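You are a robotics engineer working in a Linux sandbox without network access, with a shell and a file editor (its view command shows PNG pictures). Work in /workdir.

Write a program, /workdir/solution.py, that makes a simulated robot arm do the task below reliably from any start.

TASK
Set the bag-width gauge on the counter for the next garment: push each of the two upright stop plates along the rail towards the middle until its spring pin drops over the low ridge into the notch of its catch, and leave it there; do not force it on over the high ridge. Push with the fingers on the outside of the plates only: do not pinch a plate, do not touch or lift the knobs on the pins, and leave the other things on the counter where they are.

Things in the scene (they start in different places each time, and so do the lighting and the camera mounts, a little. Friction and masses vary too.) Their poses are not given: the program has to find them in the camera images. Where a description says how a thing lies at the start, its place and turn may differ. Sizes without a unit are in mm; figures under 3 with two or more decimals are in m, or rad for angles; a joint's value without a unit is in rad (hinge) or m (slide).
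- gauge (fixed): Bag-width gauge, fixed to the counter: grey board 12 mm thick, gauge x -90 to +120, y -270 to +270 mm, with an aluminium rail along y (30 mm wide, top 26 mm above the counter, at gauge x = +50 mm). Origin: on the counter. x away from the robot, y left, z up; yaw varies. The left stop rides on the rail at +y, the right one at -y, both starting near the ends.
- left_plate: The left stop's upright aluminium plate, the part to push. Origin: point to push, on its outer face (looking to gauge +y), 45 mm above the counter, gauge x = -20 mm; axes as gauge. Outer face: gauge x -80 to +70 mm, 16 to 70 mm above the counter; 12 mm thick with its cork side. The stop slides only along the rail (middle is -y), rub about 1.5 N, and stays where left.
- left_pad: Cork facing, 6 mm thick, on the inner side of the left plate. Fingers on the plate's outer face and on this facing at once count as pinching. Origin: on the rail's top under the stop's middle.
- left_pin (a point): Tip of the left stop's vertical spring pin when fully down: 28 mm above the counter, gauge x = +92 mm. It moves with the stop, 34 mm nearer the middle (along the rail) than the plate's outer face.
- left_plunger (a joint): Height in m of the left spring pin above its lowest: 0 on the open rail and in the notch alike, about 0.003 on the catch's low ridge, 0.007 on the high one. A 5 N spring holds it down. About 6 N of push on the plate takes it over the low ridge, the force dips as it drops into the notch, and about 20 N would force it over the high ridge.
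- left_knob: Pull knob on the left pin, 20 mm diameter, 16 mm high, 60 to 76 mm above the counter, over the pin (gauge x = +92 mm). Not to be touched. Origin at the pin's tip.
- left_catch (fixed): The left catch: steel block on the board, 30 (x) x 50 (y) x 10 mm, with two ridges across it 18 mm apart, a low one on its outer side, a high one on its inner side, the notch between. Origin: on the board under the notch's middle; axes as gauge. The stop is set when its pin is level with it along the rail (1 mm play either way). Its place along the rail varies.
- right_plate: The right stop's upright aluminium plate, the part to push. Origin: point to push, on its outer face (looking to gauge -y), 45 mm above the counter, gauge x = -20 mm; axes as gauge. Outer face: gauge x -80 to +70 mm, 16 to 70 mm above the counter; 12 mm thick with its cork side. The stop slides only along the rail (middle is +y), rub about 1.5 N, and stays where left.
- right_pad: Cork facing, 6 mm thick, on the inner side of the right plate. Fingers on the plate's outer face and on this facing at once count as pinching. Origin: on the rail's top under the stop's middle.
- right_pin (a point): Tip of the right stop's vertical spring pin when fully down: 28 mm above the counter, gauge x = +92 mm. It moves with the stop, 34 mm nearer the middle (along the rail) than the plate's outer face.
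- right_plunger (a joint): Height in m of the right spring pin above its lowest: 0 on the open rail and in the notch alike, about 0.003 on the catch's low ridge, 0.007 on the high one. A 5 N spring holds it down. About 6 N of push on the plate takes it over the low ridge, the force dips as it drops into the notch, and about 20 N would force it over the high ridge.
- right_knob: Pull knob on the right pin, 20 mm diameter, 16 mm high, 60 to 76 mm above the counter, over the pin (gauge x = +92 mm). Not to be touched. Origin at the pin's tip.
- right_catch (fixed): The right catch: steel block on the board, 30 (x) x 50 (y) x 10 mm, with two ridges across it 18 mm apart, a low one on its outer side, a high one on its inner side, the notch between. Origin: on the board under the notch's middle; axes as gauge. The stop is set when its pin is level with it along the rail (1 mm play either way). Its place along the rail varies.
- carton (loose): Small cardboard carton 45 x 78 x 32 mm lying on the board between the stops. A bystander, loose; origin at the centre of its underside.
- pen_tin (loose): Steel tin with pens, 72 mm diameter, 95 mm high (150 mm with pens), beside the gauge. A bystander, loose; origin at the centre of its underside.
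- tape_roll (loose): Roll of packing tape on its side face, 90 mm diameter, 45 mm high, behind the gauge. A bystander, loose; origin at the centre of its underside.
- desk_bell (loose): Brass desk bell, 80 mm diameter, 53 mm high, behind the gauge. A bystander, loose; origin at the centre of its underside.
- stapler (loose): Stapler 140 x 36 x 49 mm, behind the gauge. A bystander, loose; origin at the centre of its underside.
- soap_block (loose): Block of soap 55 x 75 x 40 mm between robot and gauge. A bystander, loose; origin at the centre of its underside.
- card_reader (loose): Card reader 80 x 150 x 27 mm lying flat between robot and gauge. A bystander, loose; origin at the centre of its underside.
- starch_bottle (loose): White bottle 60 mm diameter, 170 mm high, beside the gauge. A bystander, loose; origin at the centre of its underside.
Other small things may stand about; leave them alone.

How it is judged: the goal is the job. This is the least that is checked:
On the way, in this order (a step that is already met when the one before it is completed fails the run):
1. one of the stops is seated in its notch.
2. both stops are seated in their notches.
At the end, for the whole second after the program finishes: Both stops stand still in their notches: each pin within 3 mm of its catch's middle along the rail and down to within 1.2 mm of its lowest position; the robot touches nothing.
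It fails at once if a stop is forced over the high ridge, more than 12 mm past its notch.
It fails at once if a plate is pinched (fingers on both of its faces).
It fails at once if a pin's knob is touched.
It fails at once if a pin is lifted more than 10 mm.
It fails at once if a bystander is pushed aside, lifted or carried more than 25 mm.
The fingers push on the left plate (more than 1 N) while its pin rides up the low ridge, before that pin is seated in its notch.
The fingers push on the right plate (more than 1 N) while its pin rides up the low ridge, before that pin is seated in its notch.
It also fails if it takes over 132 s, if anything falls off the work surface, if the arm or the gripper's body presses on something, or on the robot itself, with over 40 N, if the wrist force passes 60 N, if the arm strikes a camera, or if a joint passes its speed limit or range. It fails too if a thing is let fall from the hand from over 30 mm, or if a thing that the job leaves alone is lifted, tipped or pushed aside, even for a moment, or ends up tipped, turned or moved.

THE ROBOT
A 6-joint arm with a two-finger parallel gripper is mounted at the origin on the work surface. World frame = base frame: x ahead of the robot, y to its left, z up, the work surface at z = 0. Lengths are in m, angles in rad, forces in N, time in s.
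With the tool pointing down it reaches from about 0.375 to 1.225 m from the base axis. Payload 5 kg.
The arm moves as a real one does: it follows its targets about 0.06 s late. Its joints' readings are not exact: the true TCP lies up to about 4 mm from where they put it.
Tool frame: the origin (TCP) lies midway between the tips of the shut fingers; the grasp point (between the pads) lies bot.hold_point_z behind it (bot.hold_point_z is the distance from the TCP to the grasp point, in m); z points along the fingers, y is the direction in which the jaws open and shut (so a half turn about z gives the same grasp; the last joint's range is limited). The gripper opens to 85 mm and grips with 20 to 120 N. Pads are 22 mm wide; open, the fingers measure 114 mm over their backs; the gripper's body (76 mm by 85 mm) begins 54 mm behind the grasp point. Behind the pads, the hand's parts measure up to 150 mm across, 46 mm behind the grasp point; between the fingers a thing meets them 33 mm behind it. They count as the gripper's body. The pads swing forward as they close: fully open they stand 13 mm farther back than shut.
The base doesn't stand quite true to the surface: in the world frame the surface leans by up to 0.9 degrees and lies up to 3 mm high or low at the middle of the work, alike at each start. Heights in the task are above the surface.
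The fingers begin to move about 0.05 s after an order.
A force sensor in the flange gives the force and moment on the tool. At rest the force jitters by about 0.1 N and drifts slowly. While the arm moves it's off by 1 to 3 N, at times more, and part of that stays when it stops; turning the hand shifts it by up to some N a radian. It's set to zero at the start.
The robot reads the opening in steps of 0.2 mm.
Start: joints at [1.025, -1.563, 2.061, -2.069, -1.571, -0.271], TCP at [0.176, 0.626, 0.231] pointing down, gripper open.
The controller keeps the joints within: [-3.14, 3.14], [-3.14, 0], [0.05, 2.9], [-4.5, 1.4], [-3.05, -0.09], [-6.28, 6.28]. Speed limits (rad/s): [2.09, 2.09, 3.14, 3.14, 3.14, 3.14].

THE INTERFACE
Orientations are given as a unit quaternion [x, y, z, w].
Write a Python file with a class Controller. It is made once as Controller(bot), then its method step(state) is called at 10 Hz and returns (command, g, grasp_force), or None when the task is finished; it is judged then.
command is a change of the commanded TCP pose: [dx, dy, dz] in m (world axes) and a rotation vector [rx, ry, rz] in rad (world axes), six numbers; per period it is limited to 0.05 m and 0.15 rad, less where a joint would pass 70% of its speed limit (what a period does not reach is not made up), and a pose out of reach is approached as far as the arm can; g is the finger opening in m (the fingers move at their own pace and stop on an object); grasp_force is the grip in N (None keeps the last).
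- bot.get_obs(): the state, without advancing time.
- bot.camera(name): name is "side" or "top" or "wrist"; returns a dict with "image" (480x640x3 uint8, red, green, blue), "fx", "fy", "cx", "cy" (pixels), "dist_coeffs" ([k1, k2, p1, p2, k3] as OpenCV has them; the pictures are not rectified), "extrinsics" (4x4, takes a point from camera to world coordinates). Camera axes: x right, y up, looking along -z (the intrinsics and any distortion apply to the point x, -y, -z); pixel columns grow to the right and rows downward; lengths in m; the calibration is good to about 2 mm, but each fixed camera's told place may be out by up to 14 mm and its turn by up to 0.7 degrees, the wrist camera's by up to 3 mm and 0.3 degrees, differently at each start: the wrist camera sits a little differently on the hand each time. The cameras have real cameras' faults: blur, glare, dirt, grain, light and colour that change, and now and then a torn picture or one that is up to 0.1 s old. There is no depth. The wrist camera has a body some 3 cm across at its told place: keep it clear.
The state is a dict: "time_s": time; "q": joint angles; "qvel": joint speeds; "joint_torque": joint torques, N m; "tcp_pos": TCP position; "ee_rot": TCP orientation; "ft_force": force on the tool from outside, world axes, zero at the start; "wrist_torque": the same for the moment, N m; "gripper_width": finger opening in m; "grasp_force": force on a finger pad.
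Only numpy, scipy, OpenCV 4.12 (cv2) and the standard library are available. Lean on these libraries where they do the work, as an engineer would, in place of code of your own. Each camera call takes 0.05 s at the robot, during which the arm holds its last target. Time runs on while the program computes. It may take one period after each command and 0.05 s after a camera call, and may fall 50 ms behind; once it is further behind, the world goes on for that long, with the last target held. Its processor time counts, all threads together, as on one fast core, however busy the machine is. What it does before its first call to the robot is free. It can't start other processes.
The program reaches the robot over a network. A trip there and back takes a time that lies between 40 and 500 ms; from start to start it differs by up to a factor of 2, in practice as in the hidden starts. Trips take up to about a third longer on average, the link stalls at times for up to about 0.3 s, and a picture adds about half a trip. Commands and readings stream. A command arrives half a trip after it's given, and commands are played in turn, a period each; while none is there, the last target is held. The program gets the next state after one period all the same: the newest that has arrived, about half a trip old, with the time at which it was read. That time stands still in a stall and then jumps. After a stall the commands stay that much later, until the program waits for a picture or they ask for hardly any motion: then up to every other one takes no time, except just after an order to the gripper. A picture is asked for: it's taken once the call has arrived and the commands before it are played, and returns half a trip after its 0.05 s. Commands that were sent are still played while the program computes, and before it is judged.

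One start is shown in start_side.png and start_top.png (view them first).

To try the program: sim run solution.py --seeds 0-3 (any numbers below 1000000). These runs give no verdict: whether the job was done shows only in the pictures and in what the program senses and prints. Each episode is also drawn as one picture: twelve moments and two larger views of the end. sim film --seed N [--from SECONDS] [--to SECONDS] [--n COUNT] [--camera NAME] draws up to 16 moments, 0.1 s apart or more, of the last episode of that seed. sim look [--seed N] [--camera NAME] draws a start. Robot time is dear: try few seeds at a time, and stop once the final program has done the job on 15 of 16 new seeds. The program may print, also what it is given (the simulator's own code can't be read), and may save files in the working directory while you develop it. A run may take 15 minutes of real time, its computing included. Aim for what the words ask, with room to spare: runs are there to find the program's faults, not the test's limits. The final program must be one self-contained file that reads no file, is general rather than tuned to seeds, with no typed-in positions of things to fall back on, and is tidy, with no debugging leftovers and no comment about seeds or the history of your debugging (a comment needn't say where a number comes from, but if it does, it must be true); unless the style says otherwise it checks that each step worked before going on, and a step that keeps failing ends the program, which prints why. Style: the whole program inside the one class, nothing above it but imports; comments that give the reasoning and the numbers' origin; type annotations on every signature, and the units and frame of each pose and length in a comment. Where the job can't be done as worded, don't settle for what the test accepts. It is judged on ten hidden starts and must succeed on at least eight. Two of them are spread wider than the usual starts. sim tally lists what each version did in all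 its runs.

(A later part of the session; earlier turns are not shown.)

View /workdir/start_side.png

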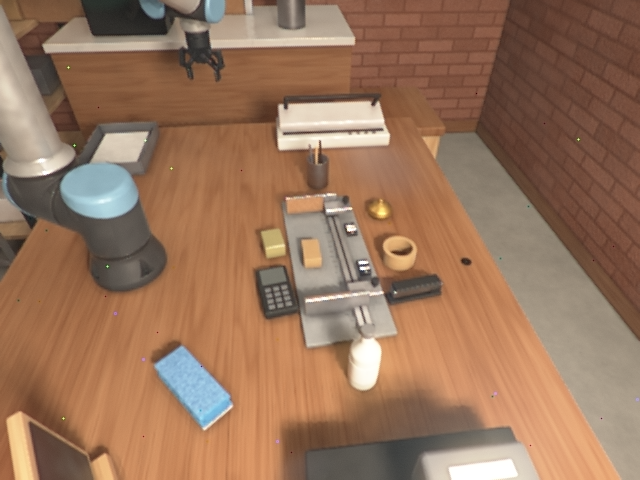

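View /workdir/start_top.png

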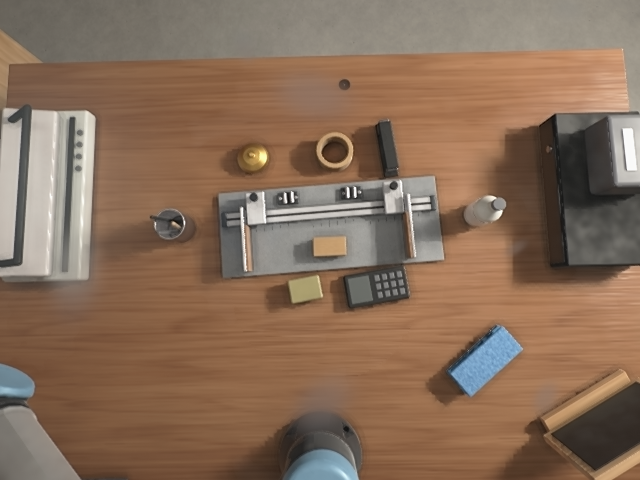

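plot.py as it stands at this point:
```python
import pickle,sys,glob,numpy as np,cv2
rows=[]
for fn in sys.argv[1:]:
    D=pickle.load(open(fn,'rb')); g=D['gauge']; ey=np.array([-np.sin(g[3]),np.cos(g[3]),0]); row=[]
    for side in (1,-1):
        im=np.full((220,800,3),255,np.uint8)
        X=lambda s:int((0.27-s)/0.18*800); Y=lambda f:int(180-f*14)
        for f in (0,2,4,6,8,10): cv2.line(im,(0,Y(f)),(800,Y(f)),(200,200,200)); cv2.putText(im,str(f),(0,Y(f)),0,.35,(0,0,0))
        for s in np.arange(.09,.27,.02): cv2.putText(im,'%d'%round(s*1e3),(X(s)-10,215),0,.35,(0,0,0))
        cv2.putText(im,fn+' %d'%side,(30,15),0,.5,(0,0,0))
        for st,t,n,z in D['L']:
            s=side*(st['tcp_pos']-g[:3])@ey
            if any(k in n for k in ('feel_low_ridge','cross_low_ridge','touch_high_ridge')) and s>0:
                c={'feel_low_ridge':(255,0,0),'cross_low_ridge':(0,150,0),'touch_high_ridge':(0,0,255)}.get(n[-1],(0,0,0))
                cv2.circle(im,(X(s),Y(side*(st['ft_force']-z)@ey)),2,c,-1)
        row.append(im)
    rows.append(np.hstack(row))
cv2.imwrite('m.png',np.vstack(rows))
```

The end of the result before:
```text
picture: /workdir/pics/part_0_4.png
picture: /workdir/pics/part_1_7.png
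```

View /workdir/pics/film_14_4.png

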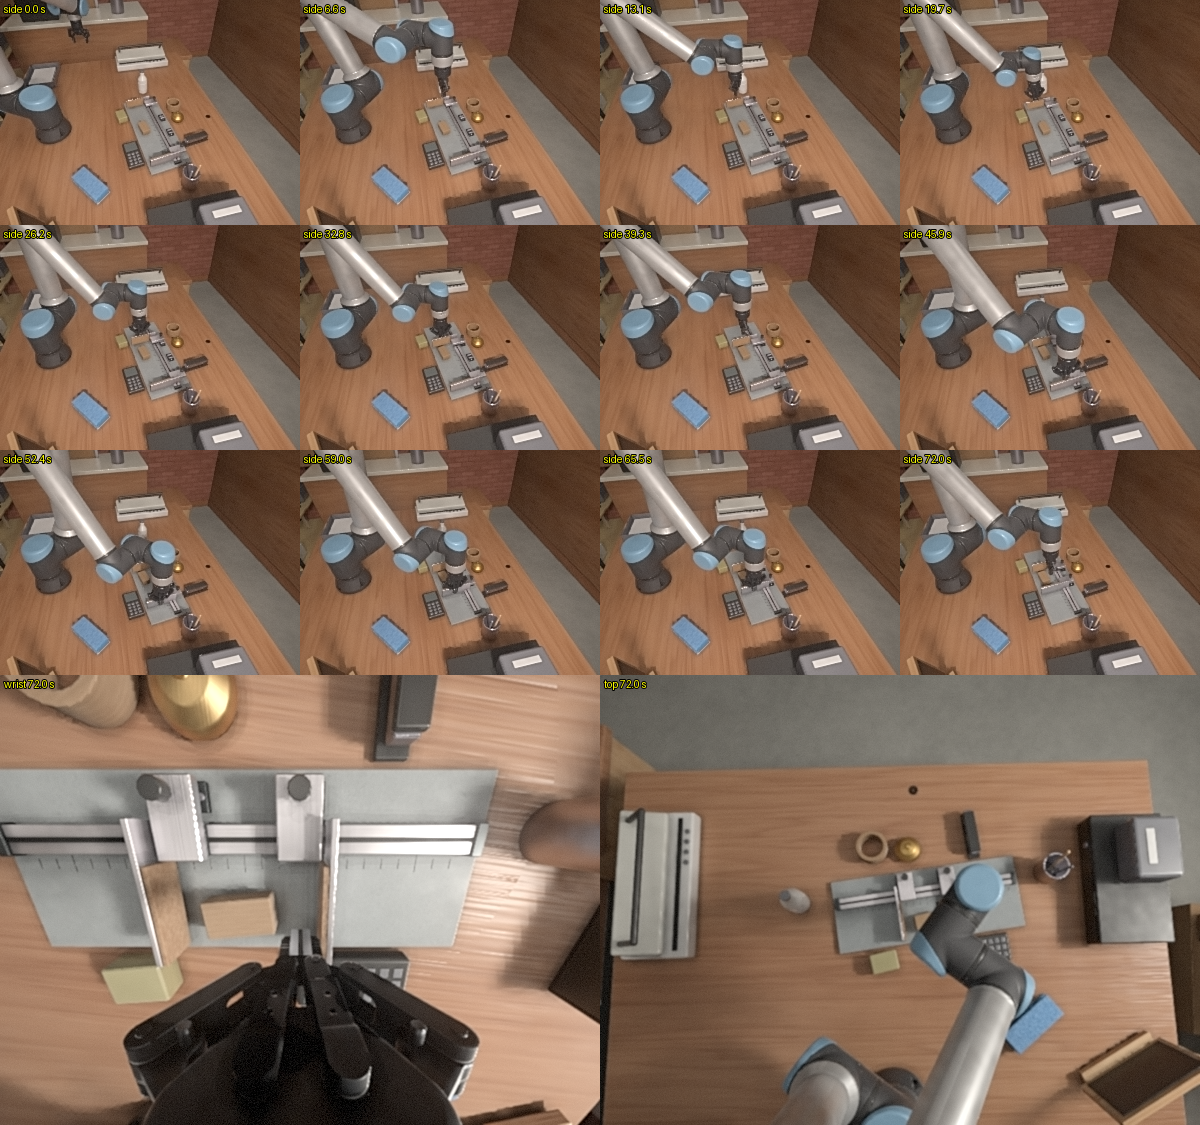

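```bash
cd /workdir; mv data/r0* old/; cat solution.py devtail.py > dev.py; cat dev.py - > fault.py <<'E'

Dev = Controller
class Controller(Dev):
    done=False
    def cross_low_ridge(s,side,notch):
        for c in super().cross_low_ridge(side,notch):
            if not s.done and s.station(side)<notch+s.PIN_TO_TCP+0.0115:
                s.done=True; raise RuntimeError('injected fault on the low ridge')
            yield c
E
sim run fault.py --seeds 8; python3 plot.py data/r*; awk 'length>100' solution.py
```

View /workdir/m.png

View /workdir/pics/part_1_7.png

```bash
cd /workdir; cat solution.py
```

```text
seed 8: ran (41.39 s, 0.21 s of it while the program computed)
  peaks (forces smoothed over 0.04 s; joint_speed as a share of its limit): {'wrist_N': 7.78, 'joint_speed': 0.42}
  printed:
      0.0 find_board [ 0.448  -0.104   0.     -0.0785]
      6.2 fit_board [ 0.4488 -0.0955  0.006  -0.0601]
      10.0 find_pin 0.192
      10.0 find_catch 0.051
      12.7 find_catch 0.049
    left stop: injected fault on the low ridge
    Stopped: the arm did not reach its target
    data/r000_44875.pkl
seed 8 drawn, picture: /workdir/pics/film_15_8.png
1 run
        """Gauge pose (as `gauge`) to about 15 mm: the board-sized outline that is greyest inside."""
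        """Station (m) of the notch, which lies inward of the stop with its pin at station `pin` (m).
        """World coordinates (m) of `points` (m), given in `frame`: x, y, z (m, world), yaw (rad)."""
```

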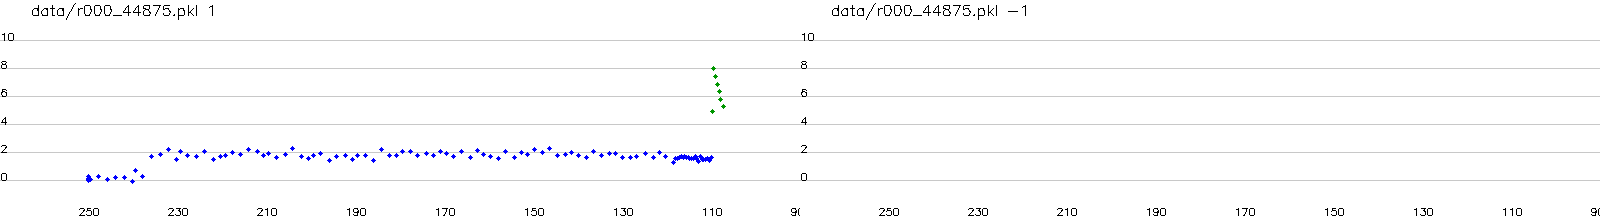

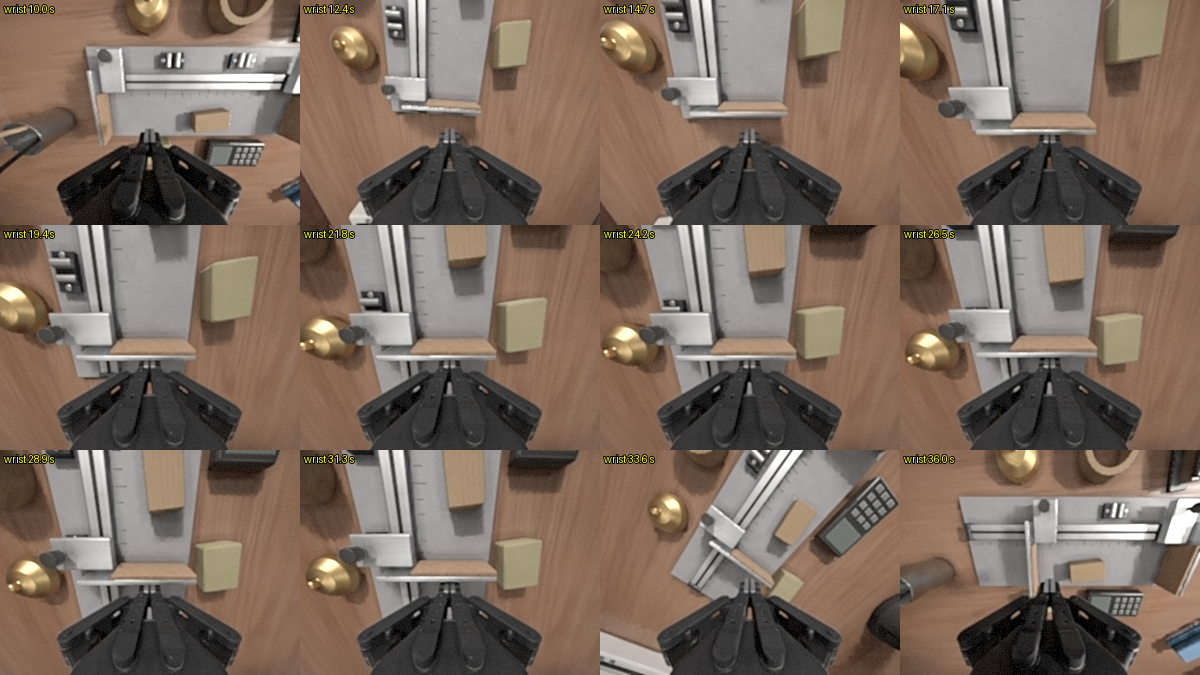

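```text
from typing import Any, Callable, Generator, Iterator, Optional

import cv2
import numpy as np
from scipy import ndimage, optimize
from scipy.spatial.transform import Rotation


class Controller:
    """Seats both stops of the bag-width gauge by pushing with the shut fingers.

    The top camera finds the board; the wrist camera refines its pose and finds each stop and
    catch to a few mm. The notch itself is found by feel: low ridge, dip, then a light touch on
    the high ridge. Readings arrive late and the arm is stiff, so a force threshold alone would
    act too late; every push therefore limits its "lead", the distance by which the commanded
    position may run ahead of the last position read.

    Units are m, rad, N and s. Frames: "world" is the robot's base frame; "gauge" is the task's
    gauge frame. `side` is +1 for the left stop and -1 for the right. A "station" is a distance
    along the rail from the gauge's middle (side * gauge y), so pushing makes it smaller.
    The hand always points down; its "heading" is the world yaw of the tool's x axis, which is
    the side that carries the wrist camera.

    The job is written as generators that yield one command per period.
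    """

    PERIOD = 0.1  # s
    GRIP = 40.0  # N, holds the empty fingers shut
    TRIES = 3  # per picture and per stop

    # Geometry from the task description (m, gauge frame).
    BOARD_X = (-0.090, 0.120)
    BOARD_END = 0.270
    BOARD_Z = 0.012
    PIN_X = 0.092
    KNOB_Z = 0.076
    KNOB_RADIUS = 0.010
    RIDGE_Z = 0.031  # the low ridge's top: the pin's tip at 28 mm, lifted by 3 mm
    PLATE_TOP_Z = 0.070
    PUSH_X = -0.020
    PUSH_Z = 0.045
    PIN_TO_CORK = 0.028  # the outer face is 34 mm from the pin, the aluminium 6 mm thick
    PIN_TO_TCP = 0.045  # while pushing: 34 mm plus half of the pads' 22 mm width

    # Heights of the TCP (m above the counter).
    TRAVEL_Z = 0.250  # 80 mm over the bottle; the wrist camera sees the whole board
    HOVER_Z = 0.120  # 44 mm over the knobs, with the gripper's body higher than the bottle

    # Measured in a slow trial push: the high ridge is met 15.4 mm after the force starts to rise
    # on the low one. The notch's middle lies its 1 mm of play short of that.
    RIDGE_TO_NOTCH = 0.0144  # m along the rail
    RIDGE_RISE = 2.5  # N over the rub; the task's 6 N is 4.5 N over it, noise about 0.3 N
    WALL_FORCE = 3.5  # N: over twice the rub, far below the 20 N that forces the high ridge
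    JAM_FORCE = 14.0  # N: more than the low ridge needs, less than the high one
    SIGHT_ERROR = 0.005  # m, allowance along the rail for the wrist camera's mount and blur
    APPROACH_GAP = 0.013  # m between pads and plate on the way down
    ARRIVED = 0.0004  # m, how near the TCP must be read to count as at its goal

    def __init__(self, bot: Any) -> None:
        self.bot = bot
        self.state: dict = bot.get_obs()
        self.target = np.array(self.state["tcp_pos"], float)  # commanded TCP (m, world)
        self.heading = self.read_heading()  # commanded heading (rad, world)
        self.gauge = np.zeros(4)  # gauge origin x, y, z (m, world) and yaw (rad), once found
        self.force_zero = np.zeros(3)  # sensor reading with the hand free (N, world)
        self.job = self.run()

    def step(self, state: dict) -> Optional[tuple[np.ndarray, float, float]]:
        self.state = state
        command = next(self.job, None)
        return None if command is None else (command, 0.0, self.GRIP)

    # ------------------------------------------------------------------ the job

    def run(self) -> Iterator[np.ndarray]:
        """Find the gauge and seat the stops in turn; on failure say why and stop."""
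        try:
            self.gauge = self.observe("top", self.find_board)
            yield from self.move_over(0.0, self.TRAVEL_Z)
            self.gauge = self.observe("wrist", self.fit_board)
            yield from self.move_over(0.0, self.HOVER_Z)
            for side, name in ((1, "left"), (-1, "right")):
                yield from self.seat_stop(side, name)
            print("Both stops are seated.")
        except RuntimeError as error:
            print(f"Stopped: {error}")

    def seat_stop(self, side: int, name: str) -> Iterator[np.ndarray]:
        """Push one stop until both the force and the camera say that it is in its notch."""
        # From over the middle of this half of the rail, stop and catch are both in view.
        yield from self.move_over(side * self.BOARD_END / 2, self.HOVER_Z)
        pin = self.observe("wrist", self.find_pin, side)  # station (m)
        seen_notch = self.observe("wrist", self.find_catch, side, pin)  # station (m)
        # Seen again from straight above, the catch's place is free of parallax, and the camera's
        # errors cancel when the seated pin is later checked from the same spot.
        lookout = side * seen_notch  # m, gauge y
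        yield from self.move_over(lookout, self.HOVER_Z)
        seen_notch = self.observe("wrist", self.find_catch, side, pin)
        felt_notch = None  # station (m), known once the low ridge has been felt
        for _ in range(self.TRIES):
            try:
                yield from self.lower_behind_plate(side, pin)
                if felt_notch is None:
                    felt_notch = yield from self.feel_low_ridge(side, pin, seen_notch)
                yield from self.cross_low_ridge(side, felt_notch)
                yield from self.touch_high_ridge(side, felt_notch)
                both_ridges_felt = True
            except RuntimeError as error:
                print(f"{name} stop: {error}")
                both_ridges_felt = False
                # A rise that neither the high ridge nor the camera bears out was no ridge.
                if felt_notch is not None and abs(felt_notch - seen_notch) > 2 * self.SIGHT_ERROR:
                    felt_notch = None
            yield from self.withdraw(side)
            yield from self.move_over(lookout, self.HOVER_Z)
            pin = self.observe("wrist", self.find_pin, side)
            if both_ridges_felt and abs(pin - seen_notch) < self.SIGHT_ERROR:
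                print(f"{name} stop: seated, pin seen {1e3 * abs(pin - seen_notch):.0f} mm "
                      "from the catch's middle")
                return
            if pin < seen_notch - self.SIGHT_ERROR:
                raise RuntimeError(f"the {name} stop is beyond the place of its notch")
        raise RuntimeError(f"the {name} stop did not seat in {self.TRIES} pushes")

    def lower_behind_plate(self, side: int, pin: float) -> Iterator[np.ndarray]:
        """Bring the fingers down outside the plate whose pin is at station `pin` (m).

        The pads' flat edges face the plate, so the bulging finger links don't meet it, and the
        camera faces the middle, away from the tall things beside the gauge.
        """
        y = side * (pin + self.PIN_TO_TCP + self.APPROACH_GAP)  # m, gauge
        turn = -side * np.pi / 2
        yield from self.move_over(y, self.HOVER_Z, turn)
        yield from self.zero_force()
        yield from self.move_over(y, self.PUSH_Z, turn, speed=0.06, max_force=self.JAM_FORCE)
        yield from self.zero_force()

    def feel_low_ridge(self, side: int, pin: float,
                       seen_notch: float) -> Generator[np.ndarray, None, float]:
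        """Slide the stop until the force rises; return the notch's station (m) that this implies.

        `pin` and `seen_notch` are stations (m) from the camera. The rise is located by the
        position read with it, so the link's delay doesn't matter. The 10 mm lead is less than
        the way from ridge to notch: even a ridge met early is noticed before the high one.
        """
        offset = self.PIN_TO_TCP + self.RIDGE_TO_NOTCH  # m from the notch to the TCP at the rise
        slow_from = seen_notch + offset + 2 * self.SIGHT_ERROR  # TCP station (m)
        limit = seen_notch + offset - 5 * self.SIGHT_ERROR  # TCP station (m)
        # Meeting the plate at speed gives a brief bump, which must not pass for the ridge.
        watch_from = max(pin + self.PIN_TO_TCP - 2 * self.SIGHT_ERROR, slow_from)  # TCP station (m)
        forces = [0.0]  # N, one per fresh reading
        before = self.station(side)  # m, at the previous fresh reading
        read_at = self.state["time_s"]
        for _ in self.periods(40.0):
            if self.state["time_s"] > read_at:
                read_at = self.state["time_s"]
                here, force = self.station(side), self.resistance(side)
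                # The running median follows the sensor's drift; it is floored at the task's
                # rub of 1.5 N because it starts with readings of the free hand.
                rise = force - max(np.median(forces[-12:]), 1.5)
                if here < watch_from and rise > self.RIDGE_RISE:
                    return (before + here) / 2 - offset
                if here < limit + self.ARRIVED:
                    break
                forces.append(force)
                before = here
            # 4 mm/s near the ridge gives a reading every 0.4 mm.
            speed = 0.004 if self.station(side, self.target) < slow_from else 0.020
            yield self.advance(side, limit, speed, lead=0.010)
        raise RuntimeError("no low ridge felt where the catch was seen")

    def cross_low_ridge(self, side: int, notch: float) -> Iterator[np.ndarray]:
        """Push on to 1 mm short of `notch` (station, m), by when the force must have dipped.

        Past the crest the spring draws the stop into the notch, ahead of the fingers.
        """
        goal = notch + self.PIN_TO_TCP + 0.001  # TCP station (m)
        for _ in self.periods(10.0):
            force = self.resistance(side)
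            if force > self.JAM_FORCE:
                raise RuntimeError(f"jammed with {force:.1f} N before the notch")
            if self.station(side) < goal + self.ARRIVED and force < self.WALL_FORCE:
                return
            yield self.advance(side, goal, 0.005, lead=0.005)
        raise RuntimeError("the force did not dip after the low ridge")

    def touch_high_ridge(self, side: int, notch: float) -> Iterator[np.ndarray]:
        """Creep until the high ridge is felt, as it must be within 4 mm past `notch` (station, m).

        In the trial push the arm gave way by 1 mm per 21 N, so a lead of 0.4 mm keeps the force
        to about 8 N however late the readings come: too little to lift the pin on the high ridge.
        """
        limit = notch + self.PIN_TO_TCP - 0.004  # TCP station (m)
        in_dip = self.resistance(side)  # N
        for _ in self.periods(12.0):
            if self.resistance(side) > in_dip + self.WALL_FORCE:
                return
            if self.station(side) < limit + self.ARRIVED:
                break
            yield self.advance(side, limit, 0.001, lead=0.0004)
        raise RuntimeError("no high ridge felt behind the notch")

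    def withdraw(self, side: int) -> Iterator[np.ndarray]:
        """Back 5 mm off the plate, so as not to drag on it, and rise straight up."""
        place = self.state["tcp_pos"] - 0.005 * self.inward(side)  # m, world
        yield from self.glide(place, self.heading, 0.02)
        place[2] = self.gauge[2] + self.HOVER_Z
        yield from self.glide(place, self.heading, 0.10)

    # ------------------------------------------------------------------ motion and touch

    def periods(self, seconds: float) -> range:
        return range(round(seconds / self.PERIOD))

    def command(self, place: np.ndarray, heading: float) -> np.ndarray:
        """The command that takes the target to `place` (m, world) and `heading` (rad)."""
        change = np.r_[place - self.target, 0.0, 0.0, heading - self.heading]
        self.target, self.heading = place.copy(), heading
        return change

    def advance(self, side: int, goal: float, speed: float, lead: float) -> np.ndarray:
        """One period's push at `speed` (m/s) towards TCP station `goal` (m), within `lead` (m)."""
        room = self.station(side, self.target) - max(goal, self.station(side) - lead)
        stride = np.clip(room, 0.0, speed * self.PERIOD)
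        return self.command(self.target + stride * self.inward(side), self.heading)

    def glide(self, place: np.ndarray, heading: float, speed: float) -> Iterator[np.ndarray]:
        """Ease in a line to `place` (m, world) and `heading` (rad), peaking at `speed` (m/s).

        Turns peak at 1.1 rad/s, under the controller's cap of 0.15 rad a period, so that no
        command is clipped and `target` stays the controller's own.
        """
        start, start_heading = self.target, self.heading
        way, turn = place - start, heading - start_heading
        seconds = np.pi / 2 * max(np.linalg.norm(way) / speed, abs(turn) / 1.1)
        for phase in np.linspace(0.0, np.pi, int(seconds / self.PERIOD) + 3)[1:]:
            share = (1 - np.cos(phase)) / 2
            yield self.command(start + share * way, start_heading + share * turn)

    def move_over(self, y: float, z: float, turn: float = 0.0, speed: float = 0.25,
                  max_force: float = np.inf) -> Iterator[np.ndarray]:
        """Take the TCP to (PUSH_X, y, z) (m, gauge), headed `turn` (rad) from gauge x; settle."""
        place = self.to_world(np.array([self.PUSH_X, y, z]), self.gauge)
        for command in self.glide(place, self.gauge[3] + turn, speed):
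            yield command
            if np.linalg.norm(self.state["ft_force"] - self.force_zero) > max_force:
                raise RuntimeError("the hand met something on its way")
        for _ in self.periods(4.0):
            yield np.zeros(6)
            if (np.linalg.norm(self.state["tcp_pos"] - place) < self.ARRIVED
                    and np.abs(self.state["qvel"]).max() < 0.01):
                return
        raise RuntimeError("the arm did not reach its target")

    def zero_force(self) -> Iterator[np.ndarray]:
        """Take the sensor's zero afresh, as moving and turning the hand shift it."""
        readings = []
        for _ in self.periods(0.4):
            yield np.zeros(6)
            readings.append(self.state["ft_force"])
        self.force_zero = np.mean(readings, axis=0)

    def read_heading(self) -> float:
        """The hand's heading (rad, world) as read."""
        x_axis = Rotation.from_quat(self.state["ee_rot"]).apply([1.0, 0.0, 0.0])
        return float(np.arctan2(x_axis[1], x_axis[0]))

    def inward(self, side: int) -> np.ndarray:
        """Unit vector (world) in which this side's stop is pushed."""
        return side * np.array([np.sin(self.gauge[3]), -np.cos(self.gauge[3]), 0.0])

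    def station(self, side: int, place: Optional[np.ndarray] = None) -> float:
        """Station (m) of `place` (m, world), by default of the TCP as last read."""
        place = self.state["tcp_pos"] if place is None else place
        return float((self.gauge[:3] - place) @ self.inward(side))

    def resistance(self, side: int) -> float:
        """Force (N) with which the plate resists the push."""
        return float((self.force_zero - self.state["ft_force"]) @ self.inward(side))

    # ------------------------------------------------------------------ vision

    def observe(self, camera: str, finder: Callable, *args: float) -> Any:
        """Run `finder` on a picture; take another if it fails, as a picture may be spoilt."""
        for tries_left in reversed(range(self.TRIES)):
            try:
                return finder(self.bot.camera(camera), *args)
            except RuntimeError:
                if not tries_left:
                    raise

    def find_board(self, shot: dict) -> np.ndarray:
        """Gauge pose (as `gauge`) to about 15 mm: the board-sized outline that is greyest inside."""
        cell = 0.004  # m
        xs, ys = np.arange(0.2, 1.0, cell), np.arange(-0.6, 0.6, cell)  # m, world, before the robot
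        warmth = self.rectify(self.warmth(shot), shot, np.zeros(4), xs, ys, self.BOARD_Z)
        span = np.arange(-85, 86) * cell  # m, holds the board at any yaw
        dx, dy = np.meshgrid(span, span, indexing="ij")
        best, pose = 0.0, np.zeros(4)
        for yaw in np.radians(np.arange(-45.0, 45.1, 1.5)):
            x, y = dx * np.cos(yaw) + dy * np.sin(yaw), dy * np.cos(yaw) - dx * np.sin(yaw)
            outside = np.max([self.BOARD_X[0] - x, x - self.BOARD_X[1], abs(y) - self.BOARD_END], 0)
            # Mean of a 16 mm band outside the outline less that of one inside it.
            band = np.clip(outside / cell, -1, 1) * (abs(outside) < 0.016)
            kernel = band / np.where(band > 0, band[band > 0].sum(), -band[band < 0].sum())
            response = cv2.filter2D(warmth, -1, kernel, borderType=cv2.BORDER_REPLICATE)
            _, score, _, (column, row) = cv2.minMaxLoc(response)
            if score > best:
                best, pose = score, np.array([xs[row], ys[column], 0.0, yaw])
        if best < 0.05:  # the board scored 0.10 or more in trial pictures
            raise RuntimeError("the gauge is not to be seen from the top camera")
        return pose

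    def fit_board(self, shot: dict) -> np.ndarray:
        """Gauge pose (as `gauge`) with the board's outline laid on its edges in a wrist picture."""
        warmth = self.warmth(shot)
        (near, far), end = self.BOARD_X, self.BOARD_END
        # Edge pieces (m, gauge). Of the ends only the last 35 mm: the plates may hide the rest.
        edges = [((far - 0.035, -end), (far, -end)), ((far, -end), (far, end)),
                 ((far - 0.035, end), (far, end)), ((near, -end), (near, end))]
        outline = np.vstack([np.linspace(a, b, 50)[5:-5] for a, b in edges])
        outline = np.c_[outline, np.full(len(outline), self.BOARD_Z)]
        normals = np.repeat([[0, -1, 0], [1, 0, 0], [0, 1, 0], [-1, 0, 0]], 40, axis=0)

        def cost(pose: np.ndarray, reaches: list[float]) -> float:
            """Minus the step in warmth across the outline, sampled `reaches` (m) to either side."""
            offsets = np.multiply.outer(reaches, normals)
            points = self.to_world(outline + np.array([offsets, -offsets]), pose)
            u, v = np.moveaxis(self.project(shot, points), -1, 0)
            outer, inner = ndimage.map_coordinates(warmth, [v, u], order=1, mode="nearest")
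            # Clipped, so that a few strongly coloured things can't outvote the rest.
            return -float(np.clip(outer - inner, -0.05, 0.15).mean())

        pose = self.gauge
        for reaches in ([0.006, 0.012, 0.024], [0.002, 0.004]):  # coarse, then fine
            simplex = np.vstack([pose, pose + np.diag([0.006, 0.006, 0.006, 0.02])])
            fit = optimize.minimize(cost, pose, args=(reaches,), method="Nelder-Mead",
                                    options={"initial_simplex": simplex, "xatol": 2e-4})
            pose = fit.x
        # Counter, joint readings and camera mount may be off by 3 + 4 + 3 mm in height.
        if -fit.fun < 0.025 or abs(pose[2]) > 0.015:
            raise RuntimeError("the board's outline does not fit the wrist picture")
        return pose

    def find_pin(self, shot: dict, side: int) -> float:
        """Station (m) of a stop's pin, from its dark knob, confirmed by the edge of its cork."""
        stations = np.arange(0.0, self.BOARD_END, 1e-3)
        # A dark disc on the light carriage, in 1 mm cells; it may be 6 mm off the pins' line.
        light = np.hypot(*np.mgrid[-14:15, -14:15]) * 1e-3 > self.KNOB_RADIUS
        pattern = cv2.GaussianBlur(light.astype(np.float32), (0, 0), 1.5)
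        view = self.rectify(self.brightness(shot), shot, self.gauge,
                            self.PIN_X + np.arange(-20, 21) * 1e-3,
                            side * np.arange(-14, len(stations) + 14) * 1e-3, self.KNOB_Z)
        knob_score = cv2.matchTemplate(view, pattern, cv2.TM_CCOEFF_NORMED).max(axis=0)
        # Going outwards over the plate's top, warm cork gives way to grey aluminium. Only the
        # strip of gauge x between the fingers' image and the rail is used.
        strip = self.rectify(self.warmth(shot), shot, self.gauge, np.arange(-0.035, 0.015, 1e-3),
                             side * (stations + self.PIN_TO_CORK), self.PLATE_TOP_Z)
        cork_score = -ndimage.gaussian_filter1d(np.median(strip, axis=0), 1.5, order=1)  # per mm
        cork_nearby = ndimage.maximum_filter1d(cork_score, 9)  # within 4 mm
        best = int(np.argmax(np.maximum(knob_score, 0) * np.clip(cork_nearby, 0, 0.015)))
        if knob_score[best] < 0.4 or cork_nearby[best] < 0.004:
            raise RuntimeError("no stop with knob and cork is to be seen on the rail")
        return float(stations[best])

    def find_catch(self, shot: dict, side: int, pin: float) -> float:
        """Station (m) of the notch, which lies inward of the stop with its pin at station `pin` (m).

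        The ridges show as two light bars 18 mm apart, whereas the block's outline is lost in
        its shadow.
        """
        stations = np.arange(0.0, self.BOARD_END, 1e-3)
        view = self.rectify(self.brightness(shot), shot, self.gauge,
                            self.PIN_X + np.arange(-12, 13) * 1e-3, side * stations, self.RIDGE_Z)
        # The median across the rail drops the screw heads; the top-hat keeps only narrow bars.
        profile = ndimage.gaussian_filter1d(np.median(view, axis=0), 1.0)
        bars = ndimage.white_tophat(profile, 15)
        score = np.sqrt(np.roll(bars, 9) * np.roll(bars, -9))
        score[stations > pin - 0.03] = 0.0  # the stop's own edges are no ridges
        if score.max() < 0.2:  # catches scored 0.5 or more in trial pictures
            raise RuntimeError("no catch is to be seen ahead of the stop")
        return float(stations[score.argmax()])

    @staticmethod
    def brightness(shot: dict) -> np.ndarray:
        """Logarithm of the grey value, so that a contrast counts alike in light and shade."""
        return np.log(cv2.cvtColor(shot["image"], cv2.COLOR_RGB2GRAY).astype(np.float32) + 10)

    @staticmethod
    def warmth(shot: dict) -> np.ndarray:
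        """Red less blue over brightness: high on wood and cork, low on grey, in light or shade."""
        image = cv2.GaussianBlur(shot["image"].astype(np.float32), (0, 0), 1.0)
        return (image[..., 0] - image[..., 2]) / (image.sum(axis=2) + 30)

    def rectify(self, image: np.ndarray, shot: dict, frame: np.ndarray, xs: np.ndarray,
                ys: np.ndarray, z: float) -> np.ndarray:
        """`image` sampled on the level grid `xs` (rows) by `ys` at `z` (m, in the pose `frame`)."""
        grid = np.stack(np.broadcast_arrays(xs[:, None], ys[None, :], z), axis=-1)
        pixels = self.project(shot, self.to_world(grid, frame)).astype(np.float32)
        return cv2.remap(image, pixels, None, cv2.INTER_LINEAR, borderMode=cv2.BORDER_REPLICATE)

    @staticmethod
    def to_world(points: np.ndarray, frame: np.ndarray) -> np.ndarray:
        """World coordinates (m) of `points` (m), given in `frame`: x, y, z (m, world), yaw (rad)."""
        return points @ Rotation.from_euler("z", frame[3]).as_matrix().T + frame[:3]

    @staticmethod
    def project(shot: dict, points: np.ndarray) -> np.ndarray:
        """Pixels (column, row) of `points` (m, world)."""
        pose = np.asarray(shot["extrinsics"])
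        local = (points.reshape(-1, 3) - pose[:3, 3]) @ pose[:3, :3] * [1, -1, -1]  # OpenCV's axes
        matrix = np.array([[shot["fx"], 0, shot["cx"]], [0, shot["fy"], shot["cy"]], [0, 0, 1]])
        pixels, _ = cv2.projectPoints(local, np.zeros(3), np.zeros(3), matrix,
                                      np.asarray(shot["dist_coeffs"], float))
        return pixels.reshape(*points.shape[:-1], 2)
```

```bash
cd /workdir; python3 -c "
import pickle,glob,numpy as np
from scipy.spatial.transform import Rotation as R
np.set_printoptions(suppress=True,precision=3,linewidth=200)
D=pickle.load(open(glob.glob('data/r*')[0],'rb'))
for st,t,n,z in D['L'][-90::2]: print('%.2f'%st['time_s'],n[-2:],t*1e3,(st['tcp_pos']-t)*1e3,st['q'],np.abs(st['qvel']).max().round(2),R.from_quat(st['ee_rot']).as_euler('ZYX'))
"
```

```text
30.73 ['seat_stop', 'cross_low_ridge'] [435.12   10.907  50.969] [-0.026  3.233 -0.174] [-0.379 -1.692  2.596 -2.474 -1.57   1.251] 0.01 [-1.631  0.001  3.141]
30.93 ['seat_stop', 'cross_low_ridge'] [435.06    9.909  50.969] [-0.015  3.421 -0.17 ] [-0.381 -1.692  2.596 -2.474 -1.57   1.25 ] 0.01 [-1.631  0.001  3.141]
31.12 ['withdraw', 'glide'] [435.011   9.23   50.962] [-0.024  3.082 -0.165] [-0.383 -1.692  2.596 -2.474 -1.57   1.247] 0.01 [-1.631  0.001  3.141]
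31.33 ['withdraw', 'glide'] [435.089  11.501  50.916] [-0.164 -0.272 -0.116] [-0.386 -1.692  2.596 -2.474 -1.57   1.245] 0.01 [-1.631  0.     3.141]
31.52 ['withdraw', 'glide'] [435.199  14.713  50.85 ] [-0.331 -4.476 -0.05 ] [-0.388 -1.692  2.596 -2.474 -1.571  1.243] 0.01 [-1.631  0.     3.141]
31.73 ['withdraw', 'glide'] [435.277  16.984  50.804] [-0.402 -7.152  0.027] [-0.389 -1.693  2.596 -2.474 -1.571  1.242] 0.01 [-1.631  0.     3.141]
31.93 ['withdraw', 'glide'] [435.288  17.304  51.889] [-0.172 -5.565 -0.971] [-0.384 -1.692  2.596 -2.475 -1.571  1.247] 0.03 [-1.631 -0.     3.142]
32.12 ['withdraw', 'glide'] [435.288  17.304  60.249] [-0.07  -2.401 -9.399] [-0.377 -1.692  2.596 -2.475 -1.571  1.254] 0.04 [-1.631 -0.     3.142]
32.33 ['withdraw', 'glide'] [435.288  17.304  75.055] [  0.011   0.003 -24.253] [-0.371 -1.691  2.595 -2.475 -1.571  1.26 ] 0.02 [-1.631 -0.     3.142]
32.52 ['withdraw', 'glide'] [435.288  17.304  92.913] [ -0.016   0.519 -41.236] [-0.37  -1.693  2.595 -2.472 -1.571  1.261] 0.05 [-1.631 -0.     3.141]
32.73 ['withdraw', 'glide'] [435.288  17.304 109.734] [ -0.038   0.517 -50.517] [-0.37  -1.712  2.588 -2.447 -1.571  1.261] 0.18 [-1.631 -0.     3.141]
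32.93 ['withdraw', 'glide'] [435.288  17.304 121.663] [  0.002   0.502 -47.471] [-0.37  -1.746  2.574 -2.398 -1.571  1.261] 0.27 [-1.631 -0.     3.141]
33.13 ['withdraw', 'glide'] [435.288  17.304 125.969] [  0.043   0.492 -34.025] [-0.37  -1.784  2.556 -2.343 -1.571  1.261] 0.28 [-1.631 -0.     3.142]
33.33 ['seat_stop', 'move_over'] [435.229  16.269 125.969] [  0.144   1.515 -17.075] [-0.37  -1.818  2.538 -2.291 -1.571  1.261] 0.23 [-1.631 -0.    -3.141]
33.53 ['seat_stop', 'move_over'] [435.058  13.237 125.969] [ 0.337  4.539 -4.835] [-0.37  -1.84   2.524 -2.255 -1.571  1.261] 0.13 [-1.631 -0.    -3.141]
33.73 ['seat_stop', 'move_over'] [434.785   8.413 125.969] [ 0.61   9.335 -0.054] [-0.37  -1.848  2.519 -2.241 -1.571  1.261] 0.03 [-1.63  -0.    -3.141]
33.93 ['seat_stop', 'move_over'] [434.429   2.127 125.969] [ 0.835 14.7    0.009] [-0.372 -1.849  2.519 -2.241 -1.571  1.233] 0.28 [-1.605 -0.     3.142]
34.12 ['seat_stop', 'move_over'] [434.015  -5.194 125.969] [ 1.089 19.258 -0.006] [-0.379 -1.849  2.519 -2.24  -1.571  1.155] 0.53 [-1.534 -0.     3.142]
34.33 ['seat_stop', 'move_over'] [433.571 -13.05  125.969] [ 1.258 22.22  -0.002] [-0.39  -1.85   2.52  -2.24  -1.571  1.017] 0.78 [-1.407 -0.     3.142]
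34.52 ['seat_stop', 'move_over'] [433.126 -20.906 125.969] [ 1.372 24.146 -0.001] [-0.404 -1.851  2.52  -2.24  -1.571  0.849] 0.95 [-1.254 -0.     3.142]
34.73 ['seat_stop', 'move_over'] [432.712 -28.227 125.969] [ 1.375 24.232 -0.008] [-0.422 -1.852  2.521 -2.239 -1.571  0.645] 1.07 [-1.067 -0.     3.142]
34.92 ['seat_stop', 'move_over'] [432.357 -34.513 125.969] [ 1.289 22.698 -0.003] [-0.44  -1.853  2.521 -2.239 -1.571  0.425] 1.12 [-0.865 -0.     3.142]
35.13 ['seat_stop', 'move_over'] [432.084 -39.337 125.969] [ 1.099 19.332 -0.004] [-0.459 -1.854  2.522 -2.239 -1.571  0.194] 1.08 [-0.653 -0.     3.142]
35.33 ['seat_stop', 'move_over'] [431.913 -42.369 125.969] [ 0.859 15.012 -0.001] [-0.476 -1.854  2.522 -2.239 -1.571 -0.013] 0.97 [-0.463 -0.     3.142]
35.53 ['seat_stop', 'move_over'] [431.854 -43.404 125.969] [ 0.558  9.703 -0.   ] [-0.491 -1.853  2.522 -2.239 -1.571 -0.192] 0.8 [-0.299 -0.     3.142]
35.73 ['seat_stop', 'move_over'] [431.854 -43.404 125.969] [ 0.29   4.97  -0.001] [-0.501 -1.853  2.521 -2.239 -1.571 -0.325] 0.59 [-0.176 -0.     3.142]
35.93 ['seat_stop', 'move_over'] [431.854 -43.404 125.969] [ 0.099  1.673 -0.008] [-0.509 -1.853  2.521 -2.239 -1.571 -0.418] 0.3 [-0.091 -0.     3.142]
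36.13 ['seat_stop', 'move_over'] [431.854 -43.404 125.969] [ 0.036  0.52  -0.002] [-0.511 -1.853  2.521 -2.239 -1.571 -0.45 ] 0.04 [-0.061 -0.     3.142]
36.33 ['seat_stop', 'move_over'] [431.854 -43.404 125.969] [ 0.035  0.493 -0.001] [-0.512 -1.853  2.521 -2.239 -1.571 -0.451] 0.0 [-0.06  -0.     3.142]
36.52 ['seat_stop', 'move_over'] [431.854 -43.404 125.969] [ 0.032  0.495 -0.002] [-0.512 -1.853  2.521 -2.239 -1.571 -0.451] 0.0 [-0.06  -0.     3.142]
36.73 ['seat_stop', 'move_over'] [431.854 -43.404 125.969] [ 0.032  0.494 -0.003] [-0.512 -1.853  2.521 -2.239 -1.571 -0.451] 0.0 [-0.06  -0.     3.142]
36.93 ['seat_stop', 'move_over'] [431.854 -43.404 125.969] [ 0.032  0.495 -0.004] [-0.512 -1.853  2.521 -2.239 -1.571 -0.451] 0.0 [-0.06  -0.     3.142]
37.13 ['seat_stop', 'move_over'] [431.854 -43.404 125.969] [ 0.031  0.496 -0.004] [-0.512 -1.853  2.521 -2.239 -1.571 -0.451] 0.0 [-0.06  -0.     3.142]
37.33 ['seat_stop', 'move_over'] [431.854 -43.404 125.969] [ 0.03   0.497 -0.006] [-0.512 -1.853  2.521 -2.239 -1.571 -0.451] 0.0 [-0.06  -0.     3.142]
37.53 ['seat_stop', 'move_over'] [431.854 -43.404 125.969] [ 0.03   0.5   -0.007] [-0.512 -1.853  2.521 -2.239 -1.571 -0.451] 0.0 [-0.06  -0.     3.142]
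37.73 ['seat_stop', 'move_over'] [431.854 -43.404 125.969] [ 0.031  0.496 -0.003] [-0.512 -1.853  2.521 -2.239 -1.571 -0.451] 0.0 [-0.06  -0.     3.142]
37.93 ['seat_stop', 'move_over'] [431.854 -43.404 125.969] [ 0.029  0.496 -0.006] [-0.512 -1.853  2.521 -2.239 -1.571 -0.451] 0.0 [-0.06  -0.     3.142]
38.12 ['seat_stop', 'move_over'] [431.854 -43.404 125.969] [ 0.031  0.495 -0.002] [-0.512 -1.853  2.521 -2.239 -1.571 -0.451] 0.0 [-0.06  -0.     3.142]
38.33 ['seat_stop', 'move_over'] [431.854 -43.404 125.969] [ 0.029  0.496 -0.007] [-0.512 -1.853  2.521 -2.239 -1.571 -0.451] 0.0 [-0.06  -0.     3.142]
38.52 ['seat_stop', 'move_over'] [431.854 -43.404 125.969] [ 0.027  0.499 -0.008] [-0.512 -1.853  2.521 -2.239 -1.571 -0.451] 0.0 [-0.06  -0.     3.142]
38.73 ['seat_stop', 'move_over'] [431.854 -43.404 125.969] [ 0.028  0.495 -0.004] [-0.512 -1.853  2.521 -2.239 -1.571 -0.451] 0.0 [-0.06  -0.     3.142]
38.93 ['seat_stop', 'move_over'] [431.854 -43.404 125.969] [ 0.029  0.496 -0.006] [-0.512 -1.853  2.521 -2.239 -1.571 -0.451] 0.0 [-0.06  -0.     3.142]
39.12 ['seat_stop', 'move_over'] [431.854 -43.404 125.969] [ 0.031  0.498 -0.004] [-0.512 -1.853  2.521 -2.239 -1.571 -0.451] 0.0 [-0.06  -0.     3.142]
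39.33 ['seat_stop', 'move_over'] [431.854 -43.404 125.969] [ 0.03   0.496 -0.005] [-0.512 -1.853  2.521 -2.239 -1.571 -0.451] 0.0 [-0.06  -0.     3.142]
39.53 ['seat_stop', 'move_over'] [431.854 -43.404 125.969] [ 0.033  0.495 -0.002] [-0.512 -1.853  2.521 -2.239 -1.571 -0.451] 0.0 [-0.06  -0.     3.142]
```

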